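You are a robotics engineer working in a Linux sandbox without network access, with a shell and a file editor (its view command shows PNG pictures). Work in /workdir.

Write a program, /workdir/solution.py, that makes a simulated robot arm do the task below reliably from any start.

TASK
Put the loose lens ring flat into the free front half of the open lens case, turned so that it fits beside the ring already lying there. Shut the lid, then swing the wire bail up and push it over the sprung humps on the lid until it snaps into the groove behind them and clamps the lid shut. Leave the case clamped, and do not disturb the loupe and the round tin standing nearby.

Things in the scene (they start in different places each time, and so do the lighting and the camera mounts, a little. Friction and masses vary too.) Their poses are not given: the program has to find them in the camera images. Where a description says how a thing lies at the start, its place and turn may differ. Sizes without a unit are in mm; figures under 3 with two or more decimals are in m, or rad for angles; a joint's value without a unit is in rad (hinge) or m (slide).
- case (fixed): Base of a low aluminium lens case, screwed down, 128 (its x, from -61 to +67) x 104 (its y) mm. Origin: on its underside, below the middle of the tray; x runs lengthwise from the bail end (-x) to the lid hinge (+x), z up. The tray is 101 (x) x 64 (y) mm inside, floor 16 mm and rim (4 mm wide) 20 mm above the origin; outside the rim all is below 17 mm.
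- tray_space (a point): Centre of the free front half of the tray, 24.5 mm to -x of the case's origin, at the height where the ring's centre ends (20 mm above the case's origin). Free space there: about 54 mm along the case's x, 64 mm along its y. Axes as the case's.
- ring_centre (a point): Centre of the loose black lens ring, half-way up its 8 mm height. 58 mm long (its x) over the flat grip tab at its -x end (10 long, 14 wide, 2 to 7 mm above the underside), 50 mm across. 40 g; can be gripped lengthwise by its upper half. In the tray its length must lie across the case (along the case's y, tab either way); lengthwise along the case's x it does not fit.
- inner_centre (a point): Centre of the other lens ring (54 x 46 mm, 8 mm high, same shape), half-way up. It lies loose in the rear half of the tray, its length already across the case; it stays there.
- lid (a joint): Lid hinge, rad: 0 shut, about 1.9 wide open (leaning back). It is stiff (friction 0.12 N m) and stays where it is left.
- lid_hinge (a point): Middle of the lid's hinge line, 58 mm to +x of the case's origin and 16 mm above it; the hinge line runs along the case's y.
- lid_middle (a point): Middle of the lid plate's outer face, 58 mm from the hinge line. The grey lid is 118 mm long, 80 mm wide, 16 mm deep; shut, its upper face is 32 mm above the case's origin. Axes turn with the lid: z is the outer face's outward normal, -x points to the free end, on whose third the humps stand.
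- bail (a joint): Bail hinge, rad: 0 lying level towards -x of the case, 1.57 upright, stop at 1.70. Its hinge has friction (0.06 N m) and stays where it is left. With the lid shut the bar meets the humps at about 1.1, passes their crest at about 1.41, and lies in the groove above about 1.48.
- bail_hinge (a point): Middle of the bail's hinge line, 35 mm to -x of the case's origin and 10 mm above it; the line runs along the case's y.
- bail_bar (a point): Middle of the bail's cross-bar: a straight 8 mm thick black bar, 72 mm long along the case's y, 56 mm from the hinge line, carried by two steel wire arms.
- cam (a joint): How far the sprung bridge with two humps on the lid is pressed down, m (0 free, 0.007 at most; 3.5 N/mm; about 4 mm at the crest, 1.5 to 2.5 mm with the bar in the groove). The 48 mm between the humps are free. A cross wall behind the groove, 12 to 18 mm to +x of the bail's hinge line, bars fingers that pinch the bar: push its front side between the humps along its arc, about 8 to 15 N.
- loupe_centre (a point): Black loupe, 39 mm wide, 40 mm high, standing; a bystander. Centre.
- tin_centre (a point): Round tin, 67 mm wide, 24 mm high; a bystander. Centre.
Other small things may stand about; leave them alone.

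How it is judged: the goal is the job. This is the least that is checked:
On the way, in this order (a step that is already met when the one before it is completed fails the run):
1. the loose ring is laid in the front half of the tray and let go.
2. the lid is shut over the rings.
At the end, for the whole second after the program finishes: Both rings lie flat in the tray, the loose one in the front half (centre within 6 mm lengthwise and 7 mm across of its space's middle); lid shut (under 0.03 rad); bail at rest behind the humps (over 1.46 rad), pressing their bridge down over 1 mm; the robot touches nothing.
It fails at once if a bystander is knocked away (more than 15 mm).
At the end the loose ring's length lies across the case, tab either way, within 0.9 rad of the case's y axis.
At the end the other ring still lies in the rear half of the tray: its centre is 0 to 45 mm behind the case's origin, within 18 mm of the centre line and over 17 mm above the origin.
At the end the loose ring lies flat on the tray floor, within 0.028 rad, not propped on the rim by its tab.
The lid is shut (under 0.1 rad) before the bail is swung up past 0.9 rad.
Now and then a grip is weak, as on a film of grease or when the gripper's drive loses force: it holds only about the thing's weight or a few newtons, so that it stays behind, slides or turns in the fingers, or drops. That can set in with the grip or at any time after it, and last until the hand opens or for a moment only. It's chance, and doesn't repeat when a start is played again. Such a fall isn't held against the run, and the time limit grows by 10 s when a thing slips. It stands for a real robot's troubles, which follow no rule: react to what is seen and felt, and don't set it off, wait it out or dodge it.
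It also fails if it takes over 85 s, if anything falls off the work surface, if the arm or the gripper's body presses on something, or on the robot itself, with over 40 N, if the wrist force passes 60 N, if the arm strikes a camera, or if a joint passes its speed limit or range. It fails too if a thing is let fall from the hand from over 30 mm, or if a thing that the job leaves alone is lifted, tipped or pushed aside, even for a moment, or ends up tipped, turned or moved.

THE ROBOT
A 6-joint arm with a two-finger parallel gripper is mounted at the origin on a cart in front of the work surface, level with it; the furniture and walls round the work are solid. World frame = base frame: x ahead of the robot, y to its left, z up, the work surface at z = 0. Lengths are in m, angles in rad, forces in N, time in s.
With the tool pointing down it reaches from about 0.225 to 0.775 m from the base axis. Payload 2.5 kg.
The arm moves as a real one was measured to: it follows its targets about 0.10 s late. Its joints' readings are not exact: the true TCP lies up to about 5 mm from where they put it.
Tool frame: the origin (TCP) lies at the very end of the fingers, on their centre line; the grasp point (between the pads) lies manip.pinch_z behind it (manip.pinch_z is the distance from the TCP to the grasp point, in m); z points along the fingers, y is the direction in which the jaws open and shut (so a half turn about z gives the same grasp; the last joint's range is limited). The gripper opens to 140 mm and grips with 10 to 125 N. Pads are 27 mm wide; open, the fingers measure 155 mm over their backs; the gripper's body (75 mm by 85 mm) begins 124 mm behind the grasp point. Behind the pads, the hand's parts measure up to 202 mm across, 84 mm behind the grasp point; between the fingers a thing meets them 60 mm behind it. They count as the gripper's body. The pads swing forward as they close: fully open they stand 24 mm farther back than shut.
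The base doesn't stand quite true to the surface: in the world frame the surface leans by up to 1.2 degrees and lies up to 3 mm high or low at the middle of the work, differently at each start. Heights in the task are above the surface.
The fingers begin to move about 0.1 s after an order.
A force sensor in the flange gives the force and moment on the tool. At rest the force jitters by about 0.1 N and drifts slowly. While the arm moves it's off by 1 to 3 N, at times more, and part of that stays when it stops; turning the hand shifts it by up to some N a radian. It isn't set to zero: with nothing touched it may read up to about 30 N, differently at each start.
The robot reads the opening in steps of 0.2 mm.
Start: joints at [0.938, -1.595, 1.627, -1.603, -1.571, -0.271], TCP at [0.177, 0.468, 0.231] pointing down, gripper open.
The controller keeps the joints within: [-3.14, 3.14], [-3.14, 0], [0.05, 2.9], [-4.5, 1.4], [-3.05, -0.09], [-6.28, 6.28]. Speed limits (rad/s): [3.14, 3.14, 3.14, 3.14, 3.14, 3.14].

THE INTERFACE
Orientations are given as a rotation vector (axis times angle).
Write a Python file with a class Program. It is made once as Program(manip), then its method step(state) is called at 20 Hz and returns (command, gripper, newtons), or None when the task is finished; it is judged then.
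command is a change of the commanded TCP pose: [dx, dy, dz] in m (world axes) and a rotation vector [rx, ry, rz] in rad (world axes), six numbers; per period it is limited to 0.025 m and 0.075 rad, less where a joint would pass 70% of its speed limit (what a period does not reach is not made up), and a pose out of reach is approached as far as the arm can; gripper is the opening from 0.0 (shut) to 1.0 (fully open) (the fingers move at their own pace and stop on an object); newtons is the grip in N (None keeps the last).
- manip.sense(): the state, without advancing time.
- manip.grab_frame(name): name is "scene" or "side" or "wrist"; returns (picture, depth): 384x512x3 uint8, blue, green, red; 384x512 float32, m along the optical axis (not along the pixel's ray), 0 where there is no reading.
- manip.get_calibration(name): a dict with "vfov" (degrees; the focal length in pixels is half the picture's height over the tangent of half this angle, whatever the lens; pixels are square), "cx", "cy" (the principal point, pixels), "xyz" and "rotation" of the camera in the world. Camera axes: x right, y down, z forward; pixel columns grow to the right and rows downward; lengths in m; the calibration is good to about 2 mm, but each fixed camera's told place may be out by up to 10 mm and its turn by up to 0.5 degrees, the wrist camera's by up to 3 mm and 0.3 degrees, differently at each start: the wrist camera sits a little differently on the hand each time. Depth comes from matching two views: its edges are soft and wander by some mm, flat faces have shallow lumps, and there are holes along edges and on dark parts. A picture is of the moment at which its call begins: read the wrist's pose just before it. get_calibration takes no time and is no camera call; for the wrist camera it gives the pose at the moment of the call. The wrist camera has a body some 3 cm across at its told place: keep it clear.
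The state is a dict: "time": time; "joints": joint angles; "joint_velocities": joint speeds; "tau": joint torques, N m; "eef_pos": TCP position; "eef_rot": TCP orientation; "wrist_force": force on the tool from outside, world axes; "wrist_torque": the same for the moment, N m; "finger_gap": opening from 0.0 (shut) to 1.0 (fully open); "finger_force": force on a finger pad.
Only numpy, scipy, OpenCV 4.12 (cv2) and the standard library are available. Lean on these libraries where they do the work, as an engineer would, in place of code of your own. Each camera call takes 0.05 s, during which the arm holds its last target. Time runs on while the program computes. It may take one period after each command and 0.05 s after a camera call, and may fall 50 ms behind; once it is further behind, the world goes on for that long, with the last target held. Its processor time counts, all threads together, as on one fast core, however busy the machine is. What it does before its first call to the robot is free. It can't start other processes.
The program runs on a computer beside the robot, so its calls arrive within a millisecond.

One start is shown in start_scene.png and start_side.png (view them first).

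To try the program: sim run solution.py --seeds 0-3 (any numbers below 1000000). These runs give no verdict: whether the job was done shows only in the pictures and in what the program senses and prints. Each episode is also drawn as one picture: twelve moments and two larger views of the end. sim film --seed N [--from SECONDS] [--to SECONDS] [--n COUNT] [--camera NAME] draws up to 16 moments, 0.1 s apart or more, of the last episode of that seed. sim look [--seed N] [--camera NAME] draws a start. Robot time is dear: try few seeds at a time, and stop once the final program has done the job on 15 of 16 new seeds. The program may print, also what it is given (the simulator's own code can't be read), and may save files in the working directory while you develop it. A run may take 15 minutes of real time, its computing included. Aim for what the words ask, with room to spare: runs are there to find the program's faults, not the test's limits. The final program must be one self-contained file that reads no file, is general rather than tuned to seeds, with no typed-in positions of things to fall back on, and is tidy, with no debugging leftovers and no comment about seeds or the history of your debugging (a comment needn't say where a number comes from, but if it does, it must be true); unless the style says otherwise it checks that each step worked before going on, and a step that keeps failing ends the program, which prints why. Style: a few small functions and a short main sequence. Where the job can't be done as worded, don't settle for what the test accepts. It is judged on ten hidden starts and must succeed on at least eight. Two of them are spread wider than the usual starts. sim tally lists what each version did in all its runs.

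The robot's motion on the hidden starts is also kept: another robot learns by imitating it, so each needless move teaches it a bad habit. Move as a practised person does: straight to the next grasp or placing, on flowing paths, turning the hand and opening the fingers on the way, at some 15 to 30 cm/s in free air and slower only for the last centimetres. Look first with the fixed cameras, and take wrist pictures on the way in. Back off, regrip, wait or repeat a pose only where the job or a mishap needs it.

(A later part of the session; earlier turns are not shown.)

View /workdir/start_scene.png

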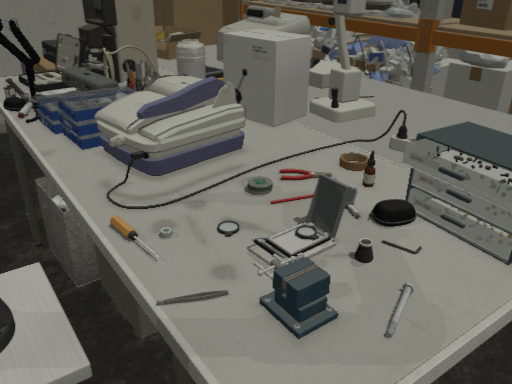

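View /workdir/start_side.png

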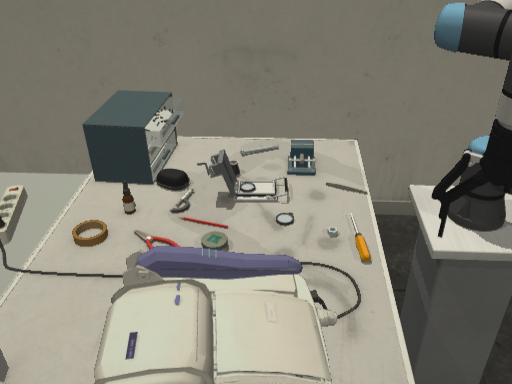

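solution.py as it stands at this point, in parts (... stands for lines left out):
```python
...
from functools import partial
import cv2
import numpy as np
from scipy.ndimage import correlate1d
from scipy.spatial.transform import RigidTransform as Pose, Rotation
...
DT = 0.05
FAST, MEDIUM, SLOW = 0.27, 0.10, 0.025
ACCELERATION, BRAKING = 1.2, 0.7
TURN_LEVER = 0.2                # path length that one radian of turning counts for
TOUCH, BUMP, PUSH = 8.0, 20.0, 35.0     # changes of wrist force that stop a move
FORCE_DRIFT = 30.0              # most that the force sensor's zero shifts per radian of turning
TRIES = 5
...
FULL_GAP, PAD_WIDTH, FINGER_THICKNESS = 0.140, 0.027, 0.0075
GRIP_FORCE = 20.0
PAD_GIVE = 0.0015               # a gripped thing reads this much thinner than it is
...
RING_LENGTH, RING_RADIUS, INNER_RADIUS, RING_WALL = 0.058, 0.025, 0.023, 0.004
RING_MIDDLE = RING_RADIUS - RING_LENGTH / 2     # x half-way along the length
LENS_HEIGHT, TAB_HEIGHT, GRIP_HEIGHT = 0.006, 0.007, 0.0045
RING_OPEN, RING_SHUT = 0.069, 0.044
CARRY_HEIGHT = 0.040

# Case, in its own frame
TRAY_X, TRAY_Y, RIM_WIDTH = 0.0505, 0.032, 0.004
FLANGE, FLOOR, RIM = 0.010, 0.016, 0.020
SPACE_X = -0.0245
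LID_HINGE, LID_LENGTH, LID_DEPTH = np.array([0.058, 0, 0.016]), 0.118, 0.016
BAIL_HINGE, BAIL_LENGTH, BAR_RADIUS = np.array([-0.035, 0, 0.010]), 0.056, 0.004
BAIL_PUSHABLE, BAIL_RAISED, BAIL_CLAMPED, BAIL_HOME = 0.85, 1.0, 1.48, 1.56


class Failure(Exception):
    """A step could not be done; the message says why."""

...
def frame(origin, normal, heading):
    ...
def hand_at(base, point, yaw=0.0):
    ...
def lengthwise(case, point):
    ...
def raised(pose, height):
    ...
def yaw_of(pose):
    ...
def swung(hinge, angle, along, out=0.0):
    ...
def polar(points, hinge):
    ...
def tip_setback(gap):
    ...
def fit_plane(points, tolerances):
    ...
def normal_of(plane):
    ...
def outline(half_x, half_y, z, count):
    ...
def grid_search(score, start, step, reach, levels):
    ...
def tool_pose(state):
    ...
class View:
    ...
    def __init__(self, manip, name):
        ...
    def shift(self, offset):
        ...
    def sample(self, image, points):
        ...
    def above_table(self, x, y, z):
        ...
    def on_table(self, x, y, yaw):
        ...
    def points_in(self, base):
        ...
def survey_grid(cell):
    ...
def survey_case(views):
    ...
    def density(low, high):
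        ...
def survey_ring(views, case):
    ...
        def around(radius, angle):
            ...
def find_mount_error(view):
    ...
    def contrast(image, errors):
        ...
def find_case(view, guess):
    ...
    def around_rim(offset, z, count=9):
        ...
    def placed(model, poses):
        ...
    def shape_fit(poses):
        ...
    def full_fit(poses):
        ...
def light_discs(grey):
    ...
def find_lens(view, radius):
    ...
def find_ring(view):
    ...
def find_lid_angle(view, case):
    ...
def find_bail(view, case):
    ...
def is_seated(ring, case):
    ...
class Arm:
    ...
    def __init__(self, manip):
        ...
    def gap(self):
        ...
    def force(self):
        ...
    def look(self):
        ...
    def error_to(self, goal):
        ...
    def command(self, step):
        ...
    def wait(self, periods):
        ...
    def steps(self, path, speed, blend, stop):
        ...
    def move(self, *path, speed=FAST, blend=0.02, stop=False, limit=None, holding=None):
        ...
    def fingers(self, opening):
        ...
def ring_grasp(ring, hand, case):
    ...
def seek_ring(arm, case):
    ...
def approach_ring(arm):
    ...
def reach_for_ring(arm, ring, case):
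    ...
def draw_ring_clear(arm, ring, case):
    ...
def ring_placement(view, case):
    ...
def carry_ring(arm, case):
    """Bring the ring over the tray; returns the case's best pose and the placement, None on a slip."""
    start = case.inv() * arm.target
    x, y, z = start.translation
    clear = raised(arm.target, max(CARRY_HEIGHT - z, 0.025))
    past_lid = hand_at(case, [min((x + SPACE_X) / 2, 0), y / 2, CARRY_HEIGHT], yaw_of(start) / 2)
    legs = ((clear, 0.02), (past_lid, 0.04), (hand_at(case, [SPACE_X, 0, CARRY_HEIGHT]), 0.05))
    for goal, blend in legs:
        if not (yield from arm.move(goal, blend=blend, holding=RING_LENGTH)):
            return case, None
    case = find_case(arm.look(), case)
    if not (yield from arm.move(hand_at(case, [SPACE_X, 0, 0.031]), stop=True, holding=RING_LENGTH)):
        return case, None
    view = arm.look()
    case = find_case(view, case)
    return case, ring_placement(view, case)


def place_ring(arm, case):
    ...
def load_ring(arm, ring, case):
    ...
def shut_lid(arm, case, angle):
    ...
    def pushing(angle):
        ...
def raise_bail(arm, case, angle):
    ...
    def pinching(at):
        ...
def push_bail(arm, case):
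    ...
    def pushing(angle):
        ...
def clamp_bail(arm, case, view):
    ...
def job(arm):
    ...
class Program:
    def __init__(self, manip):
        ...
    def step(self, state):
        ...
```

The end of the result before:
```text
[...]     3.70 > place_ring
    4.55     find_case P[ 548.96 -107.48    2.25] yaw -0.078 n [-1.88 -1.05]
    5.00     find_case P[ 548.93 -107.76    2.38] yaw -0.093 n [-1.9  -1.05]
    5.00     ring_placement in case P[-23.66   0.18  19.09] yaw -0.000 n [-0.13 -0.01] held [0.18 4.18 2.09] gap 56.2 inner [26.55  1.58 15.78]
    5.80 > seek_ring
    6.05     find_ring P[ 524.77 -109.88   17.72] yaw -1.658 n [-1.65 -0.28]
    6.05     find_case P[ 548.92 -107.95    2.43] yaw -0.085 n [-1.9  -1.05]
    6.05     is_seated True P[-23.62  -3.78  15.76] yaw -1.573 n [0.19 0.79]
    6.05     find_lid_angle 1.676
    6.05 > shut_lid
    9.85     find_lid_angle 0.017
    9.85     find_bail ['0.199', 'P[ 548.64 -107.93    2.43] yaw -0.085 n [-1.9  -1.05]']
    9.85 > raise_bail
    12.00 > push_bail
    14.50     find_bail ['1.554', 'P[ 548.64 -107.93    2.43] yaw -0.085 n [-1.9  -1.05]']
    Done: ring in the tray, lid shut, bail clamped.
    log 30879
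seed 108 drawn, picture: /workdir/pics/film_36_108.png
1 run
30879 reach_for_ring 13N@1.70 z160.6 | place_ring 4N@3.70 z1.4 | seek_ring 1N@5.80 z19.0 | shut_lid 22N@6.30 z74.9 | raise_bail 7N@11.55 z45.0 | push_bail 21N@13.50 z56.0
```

```bash
cd /workdir; sim run solution.py --seeds 200-205 | grep -v "drawn\|printed"
```

```text
seed 200: ran (16.55 s)
  peaks (forces smoothed over 0.04 s; joint_speed as a share of its limit): {'wrist_N': 19.2, 'joint_speed': 0.44}
    Done: ring in the tray, lid shut, bail clamped.
seed 201: ran (16.8 s, 0.05 s of it while the program computed)
  peaks (forces smoothed over 0.04 s; joint_speed as a share of its limit): {'wrist_N': 16.48, 'joint_speed': 0.38}
    Done: ring in the tray, lid shut, bail clamped.
seed 202: ran (15.6 s)
  peaks (forces smoothed over 0.04 s; joint_speed as a share of its limit): {'wrist_N': 16.96, 'joint_speed': 0.36}
    Done: ring in the tray, lid shut, bail clamped.
seed 203: ran (17.25 s)
  peaks (forces smoothed over 0.04 s; joint_speed as a share of its limit): {'wrist_N': 18.88, 'joint_speed': 0.36}
    Done: ring in the tray, lid shut, bail clamped.
seed 204: ran (16.5 s)
  peaks (forces smoothed over 0.04 s; joint_speed as a share of its limit): {'wrist_N': 19.21, 'joint_speed': 0.37}
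    Done: ring in the tray, lid shut, bail clamped.
seed 205: ran (17.0 s, 0.05 s of it while the program computed)
  peaks (forces smoothed over 0.04 s; joint_speed as a share of its limit): {'wrist_N': 15.92, 'joint_speed': 0.36}
    Done: ring in the tray, lid shut, bail clamped.
6 run
```

```bash
cd /workdir; sim run solution.py --seeds 206-210 | grep -v "drawn\|printed"
```

```text
seed 206: ran (17.25 s)
  peaks (forces smoothed over 0.04 s; joint_speed as a share of its limit): {'wrist_N': 13.62, 'joint_speed': 0.44}
    Done: ring in the tray, lid shut, bail clamped.
seed 207: ran (16.5 s)
  peaks (forces smoothed over 0.04 s; joint_speed as a share of its limit): {'wrist_N': 14.81, 'joint_speed': 0.35}
    Done: ring in the tray, lid shut, bail clamped.
seed 208: ran (16.15 s)
  peaks (forces smoothed over 0.04 s; joint_speed as a share of its limit): {'wrist_N': 19.16, 'joint_speed': 0.36}
    Done: ring in the tray, lid shut, bail clamped.
seed 209: ran (16.4 s, 0.05 s of it while the program computed)
  peaks (forces smoothed over 0.04 s; joint_speed as a share of its limit): {'wrist_N': 18.32, 'joint_speed': 0.37}
    Done: ring in the tray, lid shut, bail clamped.
seed 210: ran (16.25 s)
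  peaks (forces smoothed over 0.04 s; joint_speed as a share of its limit): {'wrist_N': 17.85, 'joint_speed': 0.36}
    Done: ring in the tray, lid shut, bail clamped.
5 run
```

```bash
cd /workdir; sim run solution.py --seeds 211-215 | grep -v "drawn\|printed"; python3 - <<'E'
import cv2,glob,numpy as np
ims=[]
for s in range(200,216):
    im=cv2.imread(glob.glob('pics/film_*_%d.png'%s)[0]);a=cv2.resize(im[810:990,250:470],None,fx=1.5,fy=1.5);b=cv2.resize(im[225:450,0:300][40:220,60:260],(300,270))
    x=np.hstack([b,a]);cv2.putText(x,str(s),(5,20),0,.7,(0,0,255),2);ims.append(x)
ims+= [ims[0]*0]*2
cv2.imwrite('pics/ends.png',np.vstack([np.hstack(ims[i:i+3]) for i in range(0,18,3)]))
E
```

View /workdir/pics/ends.png

```text
seed 211: ran (15.95 s)
  peaks (forces smoothed over 0.04 s; joint_speed as a share of its limit): {'wrist_N': 13.76, 'joint_speed': 0.35}
    Done: ring in the tray, lid shut, bail clamped.
seed 212: ran (16.41 s, 0.06 s of it while the program computed)
  peaks (forces smoothed over 0.04 s; joint_speed as a share of its limit): {'wrist_N': 14.1, 'joint_speed': 0.35}
    Done: ring in the tray, lid shut, bail clamped.
seed 213: ran (16.55 s, 0.05 s of it while the program computed)
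  peaks (forces smoothed over 0.04 s; joint_speed as a share of its limit): {'wrist_N': 19.82, 'joint_speed': 0.36}
    Done: ring in the tray, lid shut, bail clamped.
seed 214: ran (5.7 s)
  peaks (forces smoothed over 0.04 s; joint_speed as a share of its limit): {'wrist_N': 49.03, 'joint_speed': 0.19}
    Stopped: the hand bumped into something.
seed 215: ran (16.5 s)
  peaks (forces smoothed over 0.04 s; joint_speed as a share of its limit): {'wrist_N': 14.75, 'joint_speed': 0.35}
    Done: ring in the tray, lid shut, bail clamped.
5 run
```

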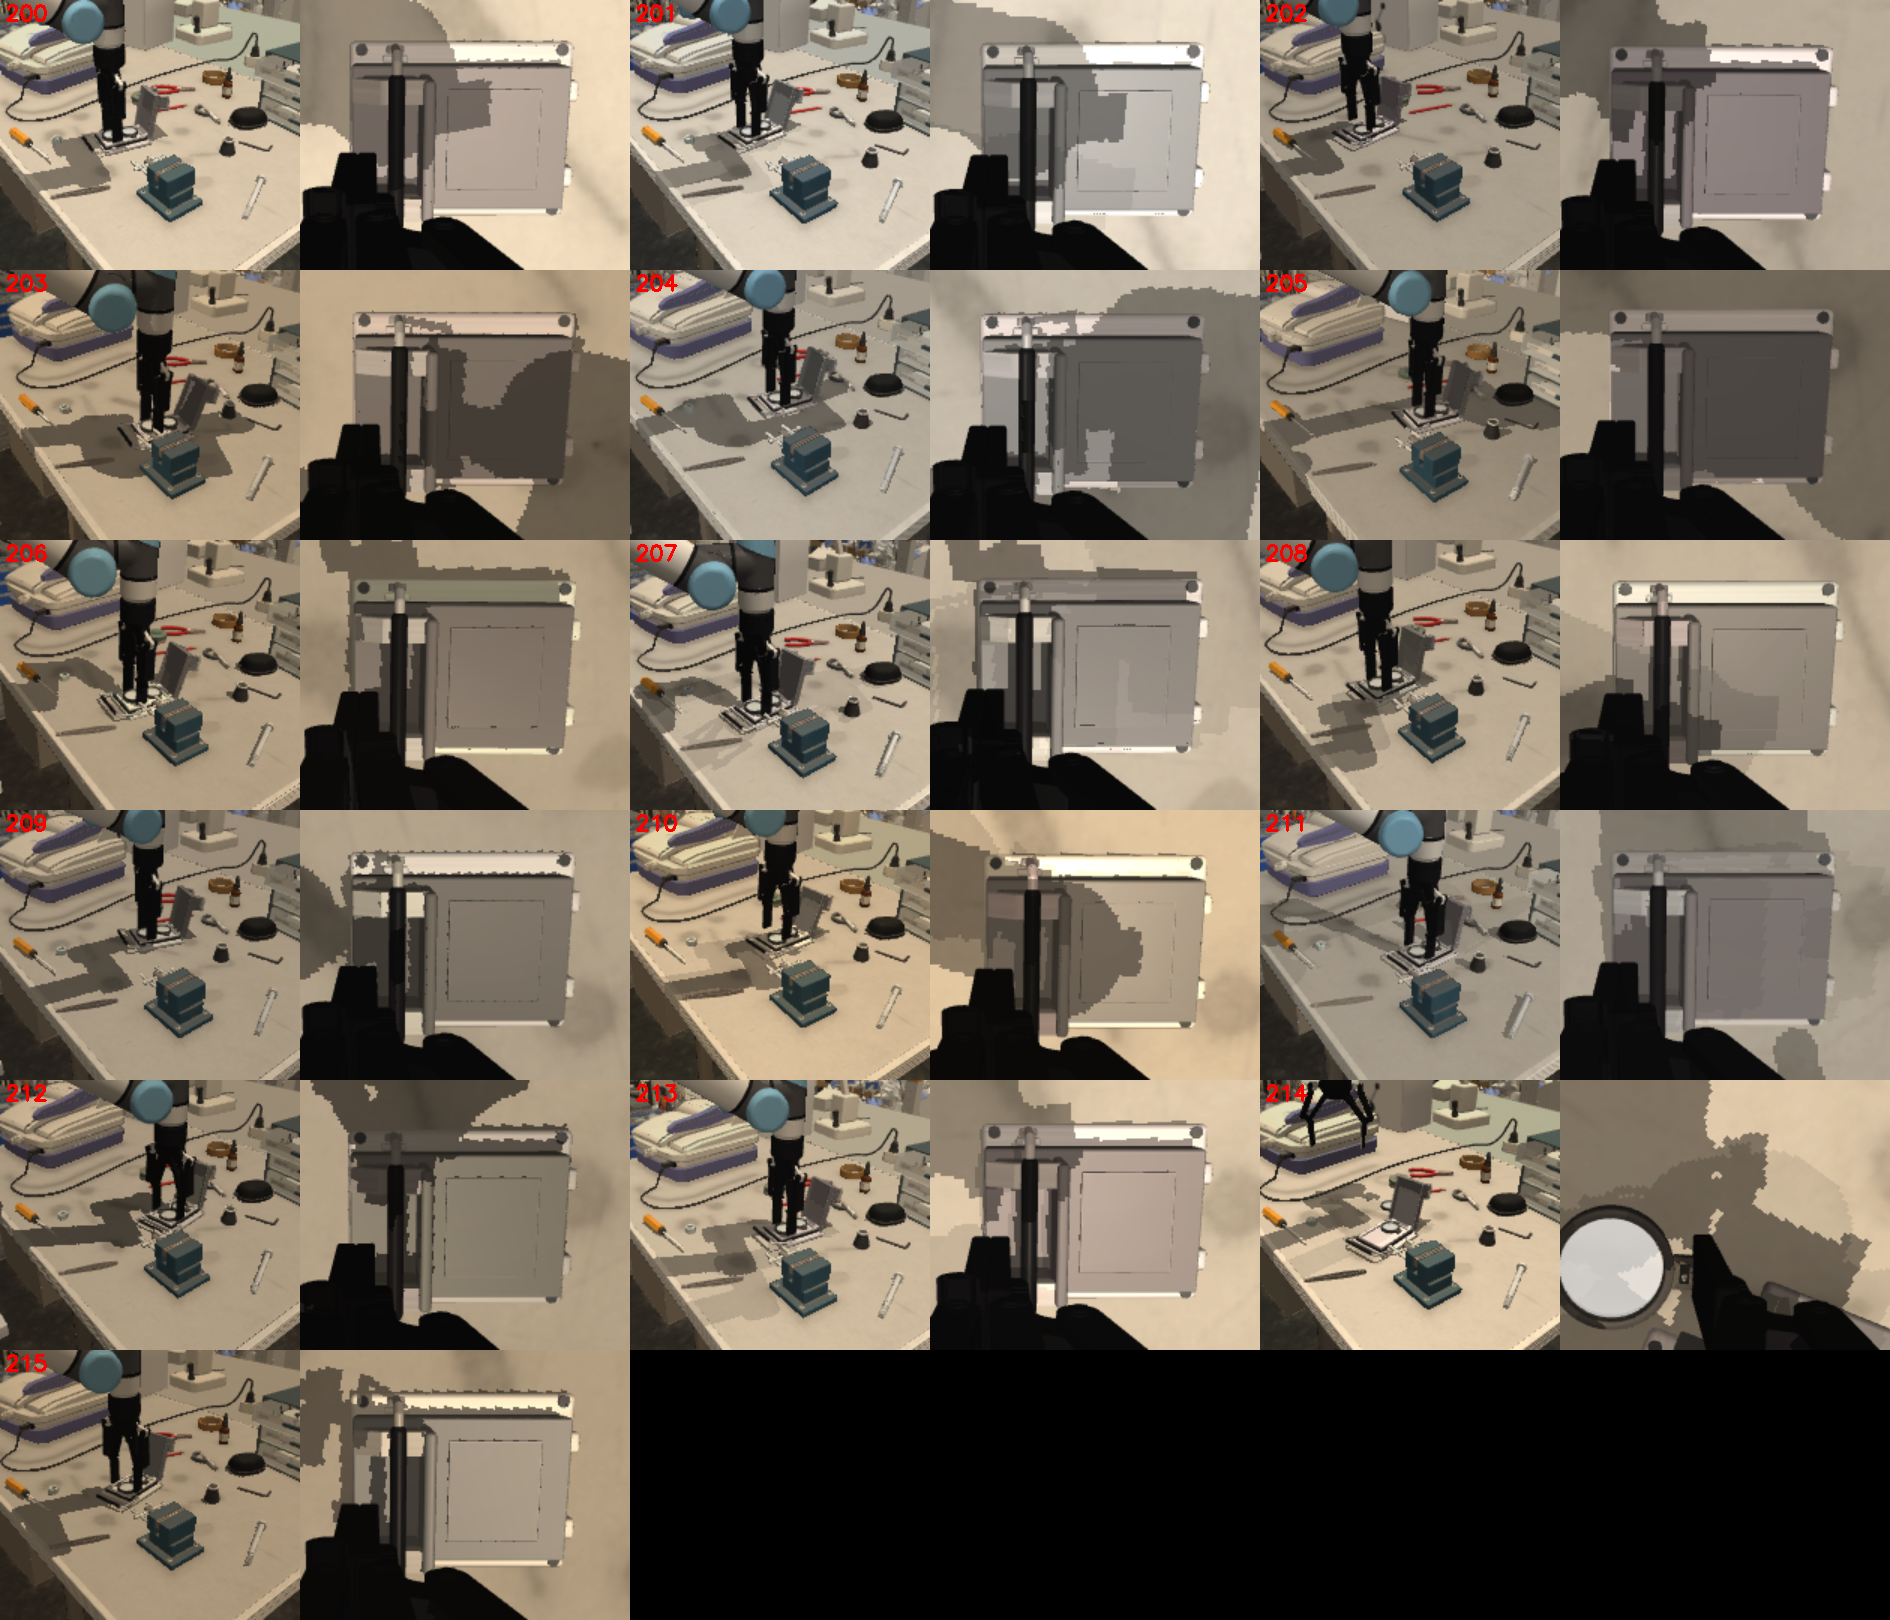

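```bash
cd /workdir; a=$(sim film --seed 214 --from 3.3 --to 4.8 --n 16 --camera side | grep -o '/workdir.*png'); b=$(sim film --seed 214 --from 3.3 --to 4.8 --n 16 --camera wrist| grep -o '/workdir.*png'); cp $a pics/a.png; cp $b pics/b.png; cp pics/film_*_214.png pics/c.png
```

View /workdir/pics/b.png

View /workdir/pics/c.png

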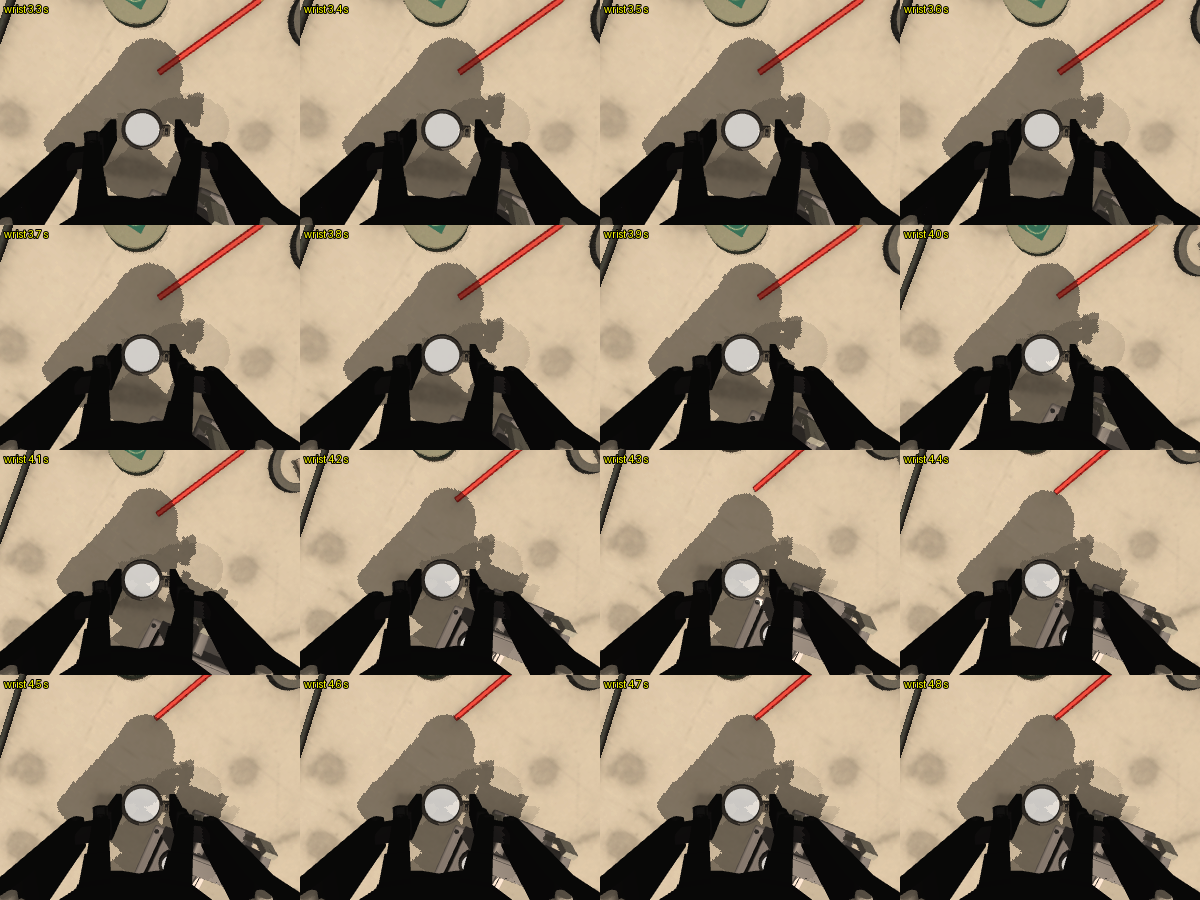

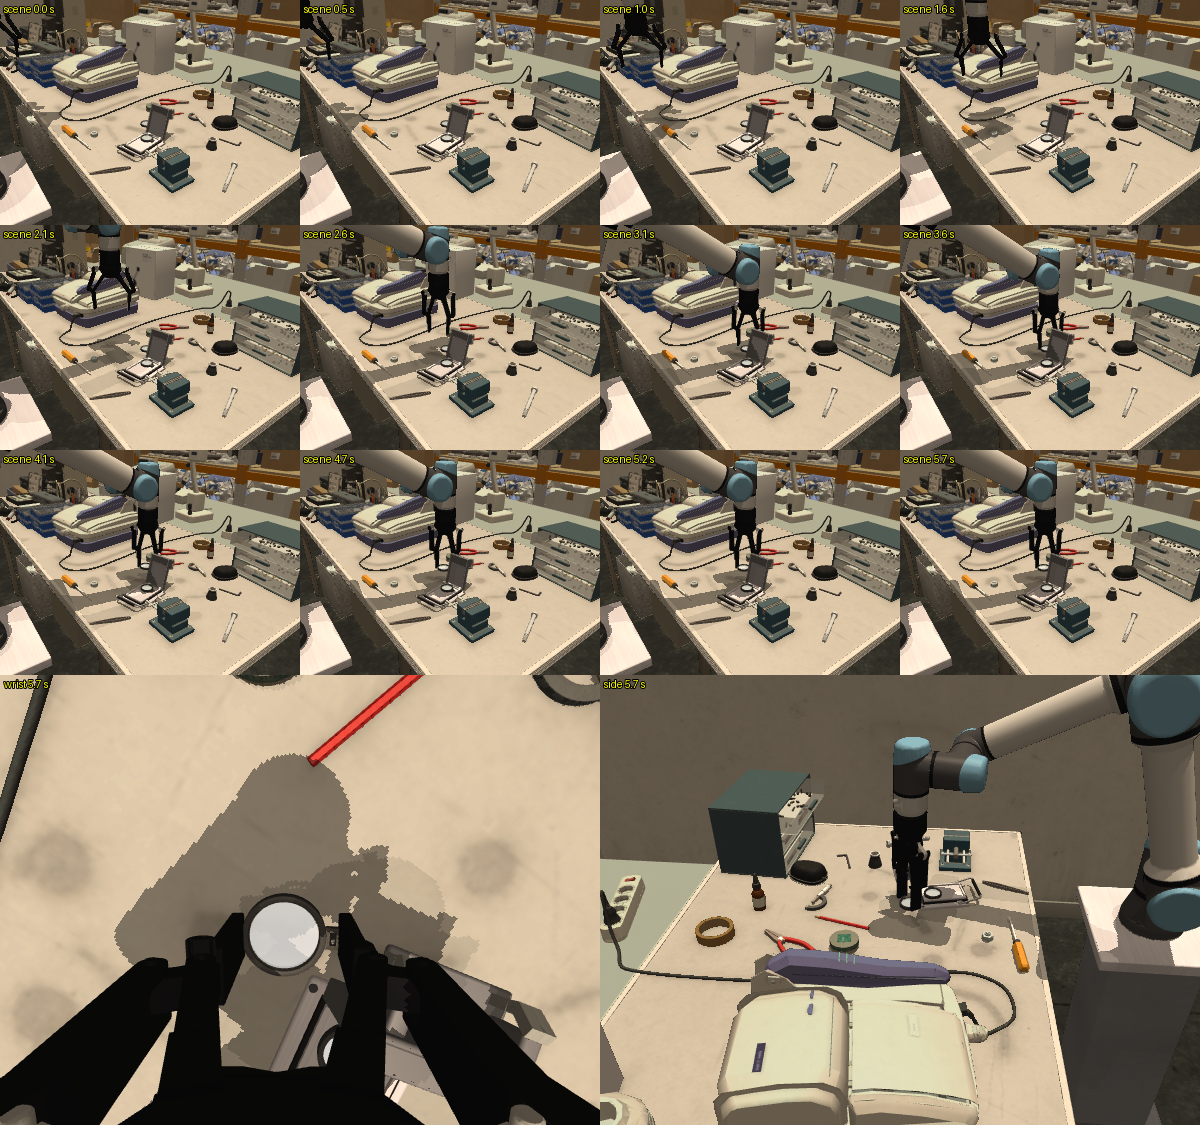

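```bash
cd /workdir; cp solution.py dev/old.py; python3 - <<'E'
s=open('solution.py').read()
def rep(a,b):
    global s
    assert a in s,a
    s=s.replace(a,b)
rep('''    past_lid = hand_at(case, [min((x + SPACE_X) / 2, 0), y / 2, CARRY_HEIGHT], yaw_of(start) / 2)
''','''    via = [(x + SPACE_X) / 2, y / 2]
    if x > 0.015 and abs(y) > 0.07:     # level with the lid: keep wide of it until in front of it
        via = [SPACE_X, np.sign(y) * max(abs(y) / 2, LID_BERTH)]
    past_lid = hand_at(case, [*via, CARRY_HEIGHT], yaw_of(start) / 2)
''')
rep("BAIL_HINGE, BAIL_LENGTH, BAR_RADIUS =","LID_BERTH = 0.13                # y at which the hand's knuckles pass well clear of the open lid\nBAIL_HINGE, BAIL_LENGTH, BAR_RADIUS =")
open('solution.py','w').write(s)
E
cat > dev/t9.py <<'E'
import sys;sys.path[:0]=['/workdir','/workdir/dev']
import numpy as np, solution, old
from scipy.spatial import cKDTree
hand=np.array([(x,s*y,-h) for x in(-.019,.019) for s in(-1,1) for h,y in((0,.037),(.03,.04),(.06,.046),(.075,.055),(.09,.062),(.12,.062),(.15,.062))])
lid=cKDTree([solution.swung(solution.LID_HINGE,a,r,o)+[0,y,0] for a in(1.7,1.95) for r in np.arange(0,.119,.004) for o in ((0,.008,.016,.03,.04,.05) if r>.075 else (0,.008,.016)) for y in np.arange(-.04,.041,.004)])
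def clearance(S,x,y,yaw):
    C=S.Pose.identity();T=S.hand_at(C,[x,y,.002],yaw)
    st=dict(eef_pos=T.translation,eef_rot=T.rotation.as_rotvec(),wrist_force=np.zeros(3),finger_gap=.4)
    arm=S.Arm(type('M',(),{'sense':lambda s:st})());arm.look=lambda:None;S.find_case=lambda v,c:c;S.ring_placement=lambda v,c:None
    d=[lid.query(arm.target.apply(hand))[0].min() for _ in S.carry_ring(arm,C)];return min(d),d[0]
for S in(old,solution):
    print(S.__name__,'min clearance mm (at start) ; rows y, cols x')
    for y in(.11,.13,.16,.22):
        print(y,[ '%d(%d)'%tuple(1000*np.min([clearance(S,x,y,a) for a in np.linspace(-1.5,2.2,9)],0)) for x in(-.08,-.03,.014,.03,.07,.11,.15,.2)])
E
python3 dev/t9.py
```

```text
old min clearance mm (at start) ; rows y, cols x
0.11 ['59(98)', '36(55)', '13(23)', '6(14)', '1(5)', '0(5)', '0(7)', '0(24)']
0.13 ['59(108)', '37(69)', '17(40)', '11(34)', '4(25)', '0(25)', '0(26)', '0(41)']
0.16 ['59(125)', '38(90)', '20(67)', '16(62)', '12(55)', '9(55)', '5(56)', '0(66)']
0.22 ['59(167)', '42(139)', '27(123)', '23(119)', '21(115)', '19(115)', '16(115)', '14(123)']
solution min clearance mm (at start) ; rows y, cols x
0.11 ['59(98)', '36(55)', '13(23)', '14(14)', '5(5)', '5(5)', '7(7)', '13(24)']
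0.13 ['59(108)', '37(69)', '17(40)', '34(34)', '25(25)', '25(25)', '25(26)', '25(41)']
0.16 ['59(125)', '38(90)', '20(67)', '38(62)', '37(55)', '35(55)', '36(56)', '34(66)']
0.22 ['59(167)', '42(139)', '27(123)', '38(119)', '37(115)', '35(115)', '36(115)', '34(123)']
```

```bash
cd /workdir; sed -i 's/if x > 0.015 and abs(y) > 0.07:     #/if x > 0 and abs(y) > 0.07:     #/' solution.py; sim run solution.py --seeds 214-214 | grep -v "printed"; sim run solution.py --seeds 300-305 | grep -v "drawn\|printed"
```

```text
seed 214: ran (19.16 s, 0.06 s of it while the program computed)
  peaks (forces smoothed over 0.04 s; joint_speed as a share of its limit): {'wrist_N': 18.85, 'joint_speed': 0.34}
    The ring is not seated in the tray.
    Done: ring in the tray, lid shut, bail clamped.
seed 214 drawn, picture: /workdir/pics/film_53_214.png
1 run
seed 300: ran (17.37 s, 0.07 s of it while the program computed)
  peaks (forces smoothed over 0.04 s; joint_speed as a share of its limit): {'wrist_N': 12.62, 'joint_speed': 0.41}
    Done: ring in the tray, lid shut, bail clamped.
seed 301: ran (16.07 s, 0.12 s of it while the program computed)
  peaks (forces smoothed over 0.04 s; joint_speed as a share of its limit): {'wrist_N': 18.36, 'joint_speed': 0.35}
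    Done: ring in the tray, lid shut, bail clamped.
seed 302: ran (15.91 s, 0.06 s of it while the program computed)
  peaks (forces smoothed over 0.04 s; joint_speed as a share of its limit): {'wrist_N': 15.24, 'joint_speed': 0.36}
    Done: ring in the tray, lid shut, bail clamped.
seed 303: ran (16.11 s, 0.06 s of it while the program computed)
  peaks (forces smoothed over 0.04 s; joint_speed as a share of its limit): {'wrist_N': 14.4, 'joint_speed': 0.36}
    Done: ring in the tray, lid shut, bail clamped.
seed 304: ran (16.02 s, 0.07 s of it while the program computed)
  peaks (forces smoothed over 0.04 s; joint_speed as a share of its limit): {'wrist_N': 16.59, 'joint_speed': 0.36}
    Done: ring in the tray, lid shut, bail clamped.
seed 305: ran (16.12 s, 0.07 s of it while the program computed)
  peaks (forces smoothed over 0.04 s; joint_speed as a share of its limit): {'wrist_N': 18.15, 'joint_speed': 0.35}
    Done: ring in the tray, lid shut, bail clamped.
6 run
```

```bash
cd /workdir; b=$(sim film --seed 214 --from 3.5 --to 9.5 --n 16 --camera wrist| grep -o '/workdir.*png'); cp $b pics/b.png
```

View /workdir/pics/b.png

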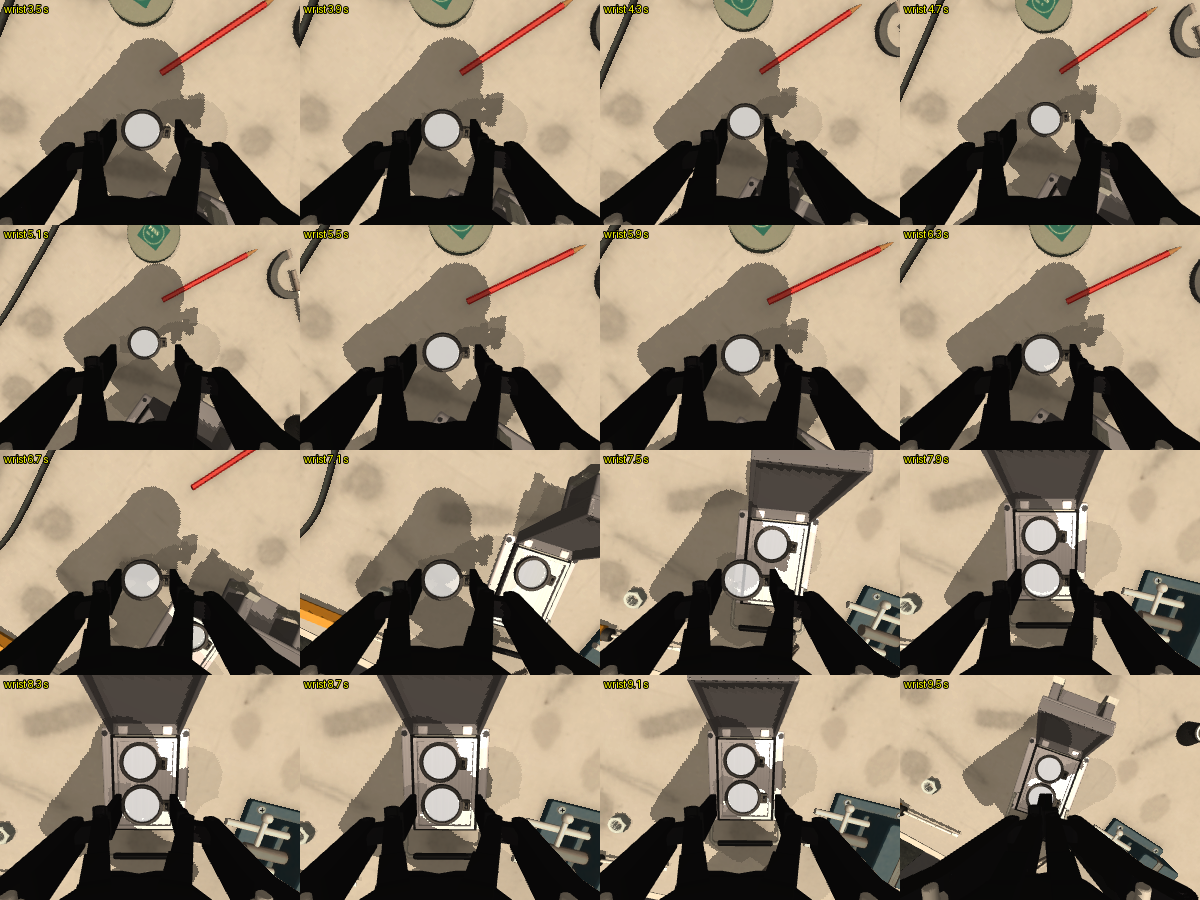

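```bash
cd /workdir; sim run solution.py --seeds 306-310 | grep -v "drawn\|printed"; sim run solution.py --seeds 311-315 | grep -v "drawn\|printed"; python3 - <<'E'
import cv2,glob,numpy as np
ims=[]
for s in range(300,316):
    im=cv2.imread(glob.glob('pics/film_*_%d.png'%s)[0]);a=cv2.resize(im[810:990,250:470],None,fx=1.2,fy=1.2)
    x=np.hstack([im[60:204,40:270].repeat(3,0)[::2].repeat(3,1)[:,::2],im[510:654,940:1170].repeat(3,0)[::2].repeat(3,1)[:,::2],a]);cv2.putText(x,str(s),(5,20),0,.7,(0,0,255),2);ims.append(x)
cv2.imwrite('pics/ends.png',np.vstack([np.hstack(ims[i:i+2]) for i in range(0,16,2)]))
E
sim tally solution.py | tail -30
```

View /workdir/pics/ends.png

```text
seed 306: ran (17.12 s, 0.07 s of it while the program computed)
  peaks (forces smoothed over 0.04 s; joint_speed as a share of its limit): {'wrist_N': 17.1, 'joint_speed': 0.43}
    Done: ring in the tray, lid shut, bail clamped.
seed 307: ran (17.25 s)
  peaks (forces smoothed over 0.04 s; joint_speed as a share of its limit): {'wrist_N': 18.19, 'joint_speed': 0.41}
    Done: ring in the tray, lid shut, bail clamped.
seed 308: ran (16.8 s, 0.05 s of it while the program computed)
  peaks (forces smoothed over 0.04 s; joint_speed as a share of its limit): {'wrist_N': 19.73, 'joint_speed': 0.35}
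    Done: ring in the tray, lid shut, bail clamped.
seed 309: ran (16.92 s, 0.07 s of it while the program computed)
  peaks (forces smoothed over 0.04 s; joint_speed as a share of its limit): {'wrist_N': 16.99, 'joint_speed': 0.35}
    Done: ring in the tray, lid shut, bail clamped.
seed 310: ran (16.33 s, 0.08 s of it while the program computed)
  peaks (forces smoothed over 0.04 s; joint_speed as a share of its limit): {'wrist_N': 14.34, 'joint_speed': 0.35}
    Done: ring in the tray, lid shut, bail clamped.
5 run
seed 311: ran (16.95 s, 0.1 s of it while the program computed)
  peaks (forces smoothed over 0.04 s; joint_speed as a share of its limit): {'wrist_N': 18.63, 'joint_speed': 0.36}
    Done: ring in the tray, lid shut, bail clamped.
seed 312: ran (16.65 s)
  peaks (forces smoothed over 0.04 s; joint_speed as a share of its limit): {'wrist_N': 14.76, 'joint_speed': 0.36}
    Done: ring in the tray, lid shut, bail clamped.
seed 313: ran (16.45 s, 0.1 s of it while the program computed)
  peaks (forces smoothed over 0.04 s; joint_speed as a share of its limit): {'wrist_N': 16.88, 'joint_speed': 0.36}
    Done: ring in the tray, lid shut, bail clamped.
seed 314: ran (16.97 s, 0.07 s of it while the program computed)
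  peaks (forces smoothed over 0.04 s; joint_speed as a share of its limit): {'wrist_N': 17.36, 'joint_speed': 0.36}
    Done: ring in the tray, lid shut, bail clamped.
seed 315: ran (16.85 s)
  peaks (forces smoothed over 0.04 s; joint_speed as a share of its limit): {'wrist_N': 17.58, 'joint_speed': 0.36}
    Done: ring in the tray, lid shut, bail clamped.
5 run
versions 1-1: 8 runs
version 2, dev/cap2.py: 1 runs, on seeds 0; peak wrist force 1 N, highest fall 0 mm, largest shift of a thing to be left alone 0 mm
version 3, dev/logged.py: 1 runs, on seeds 0; peak wrist force 29 N, highest fall 0 mm, largest shift of a thing to be left alone 0 mm
version 4, dev/logged.py: 1 runs, on seeds 0; peak wrist force 33 N, highest fall 1 mm, largest shift of a thing to be left alone 0 mm
version 5, dev/logged.py: 4 runs, on seeds 1-4; peak wrist force 19 N, highest fall 0 mm, largest shift of a thing to be left alone 0 mm
version 6, dev/logged.py: 4 runs, on seeds 5-8; peak wrist force 20 N, highest fall 21 mm, largest shift of a thing to be left alone 0 mm
version 7, dev/logged.py: 4 runs, on seeds 1-3,8; peak wrist force 19 N, highest fall 21 mm, largest shift of a thing to be left alone 0 mm
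version 8, dev/logged.py: 1 runs, on seeds 8; peak wrist force 16 N, highest fall 21 mm, largest shift of a thing to be left alone 0 mm
version 9, solution.py: 10 runs, on seeds 100-109; peak wrist force 52 N, highest fall 8 mm, largest shift of a thing to be left alone 0 mm
version 10, dev/logged.py: 1 runs, on seeds 108; peak wrist force 52 N, highest fall 0 mm, largest shift of a thing to be left alone 0 mm
version 11, dev/logged.py: 1 runs, on seeds 108; peak wrist force 19 N, highest fall 0 mm, largest shift of a thing to be left alone 0 mm
version 12, solution.py: 16 runs, on seeds 200-215; peak wrist force 49 N, highest fall 0 mm, largest shift of a thing to be left alone 0 mm
version 13, solution.py as it stands: 17 runs, on seeds 214,300-315; peak wrist force 20 N, highest fall 1 mm, largest shift of a thing to be left alone 0 mm
```

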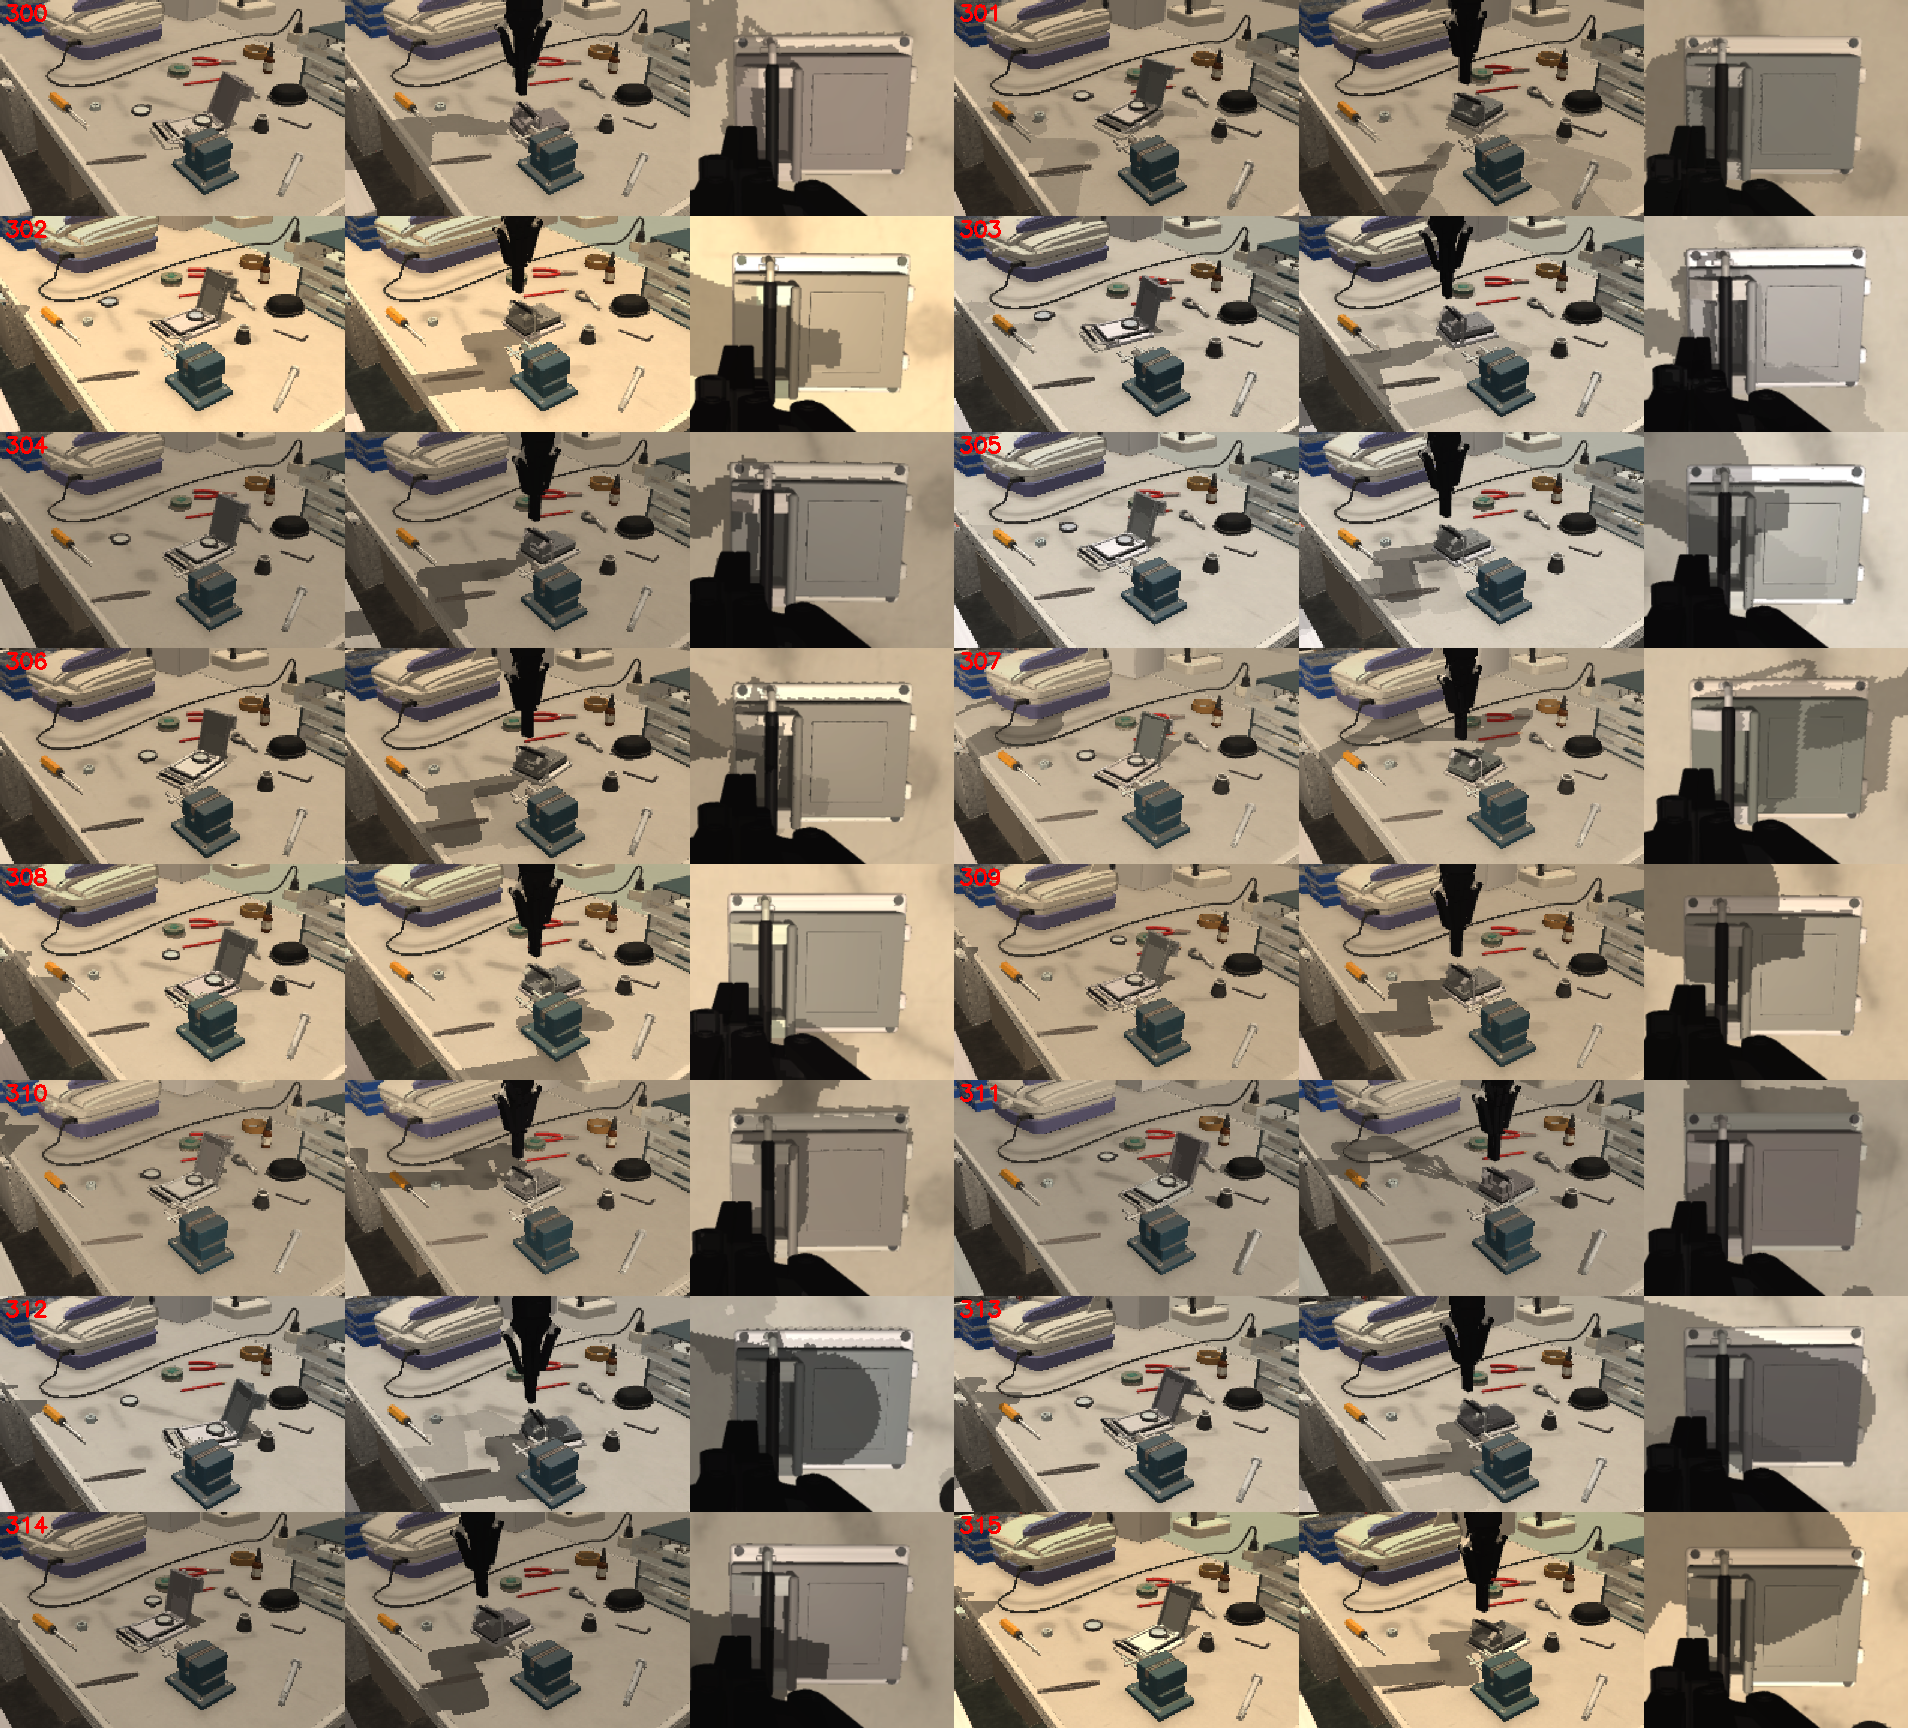

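```bash
cd /workdir; wc -l solution.py; grep -n -i "seed\|debug\|open(\|pickle" solution.py; grep -n "#" solution.py; sed -n 1,45p solution.py
```

```text
697 solution.py
15:# Motion
19:TURN_LEVER = 0.2                # path length that one radian of turning counts for
20:TOUCH, BUMP, PUSH = 8.0, 20.0, 35.0     # changes of wrist force that stop a move
21:FORCE_DRIFT = 30.0              # most that the force sensor's zero shifts per radian of turning
24:# Hand
27:PAD_GIVE = 0.0015               # a gripped thing reads this much thinner than it is
29:# Rings, in a frame on the underside of the round part with the tab towards -x
31:RING_MIDDLE = RING_RADIUS - RING_LENGTH / 2     # x half-way along the length
36:# Case, in its own frame
41:LID_BERTH = 0.13                # y at which the hand's knuckles pass well clear of the open lid
50:# ---------------------------------------------------------------- geometry
126:# -------------------------------------------------------------- perception
241:    blur = 0.0005       # the outline of a finger shows about this far inside it
256:    # Only edges of finger-black count at first, so that shadows and things behind cannot attract the fit.
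292:    # The long sides settle y and yaw at once; lengthwise the fit has false peaks, so it is searched again.
362:    points += np.pi / 4 * BAR_RADIUS * rays / np.linalg.norm(rays, axis=1, keepdims=True)    # skin to axis
369:    if angle < BAIL_PUSHABLE:       # while it is low, the bar's height alone tells the angle
384:# ------------------------------------------------------------------ motion
444:            yield from np.zeros((3, 6))     # the arm trails its target
478:# --------------------------------------------------------------------- job
504:    arm.look()      # a first sight of the fingertips
561:    if x > 0 and abs(y) > 0.07:     # level with the lid: keep wide of it until in front of it
637:        depth = 0.007 - BAR_RADIUS * (at - angle)       # the bar rolls down the pads as it turns
"""Lay the loose lens ring in the case, shut the lid and clamp it with the bail.

The fixed cameras give rough places and the wrist camera exact ones. Motions are
generators that yield one command per control period. Units: m, rad, N.
"""
from functools import partial

import cv2
import numpy as np
from scipy.ndimage import correlate1d
from scipy.spatial.transform import RigidTransform as Pose, Rotation

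cv2.setNumThreads(1)

# Motion
DT = 0.05
FAST, MEDIUM, SLOW = 0.27, 0.10, 0.025
ACCELERATION, BRAKING = 1.2, 0.7
TURN_LEVER = 0.2                # path length that one radian of turning counts for
TOUCH, BUMP, PUSH = 8.0, 20.0, 35.0     # changes of wrist force that stop a move
FORCE_DRIFT = 30.0              # most that the force sensor's zero shifts per radian of turning
TRIES = 5

# Hand
FULL_GAP, PAD_WIDTH, FINGER_THICKNESS = 0.140, 0.027, 0.0075
GRIP_FORCE = 20.0
PAD_GIVE = 0.0015               # a gripped thing reads this much thinner than it is

# Rings, in a frame on the underside of the round part with the tab towards -x
RING_LENGTH, RING_RADIUS, INNER_RADIUS, RING_WALL = 0.058, 0.025, 0.023, 0.004
RING_MIDDLE = RING_RADIUS - RING_LENGTH / 2     # x half-way along the length
LENS_HEIGHT, TAB_HEIGHT, GRIP_HEIGHT = 0.006, 0.007, 0.0045
RING_OPEN, RING_SHUT = 0.069, 0.044
CARRY_HEIGHT = 0.040

# Case, in its own frame
TRAY_X, TRAY_Y, RIM_WIDTH = 0.0505, 0.032, 0.004
FLANGE, FLOOR, RIM = 0.010, 0.016, 0.020
SPACE_X = -0.0245
LID_HINGE, LID_LENGTH, LID_DEPTH = np.array([0.058, 0, 0.016]), 0.118, 0.016
LID_BERTH = 0.13                # y at which the hand's knuckles pass well clear of the open lid
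BAIL_HINGE, BAIL_LENGTH, BAR_RADIUS = np.array([-0.035, 0, 0.010]), 0.056, 0.004
BAIL_PUSHABLE, BAIL_RAISED, BAIL_CLAMPED, BAIL_HOME = 0.85, 1.0, 1.48, 1.56
```

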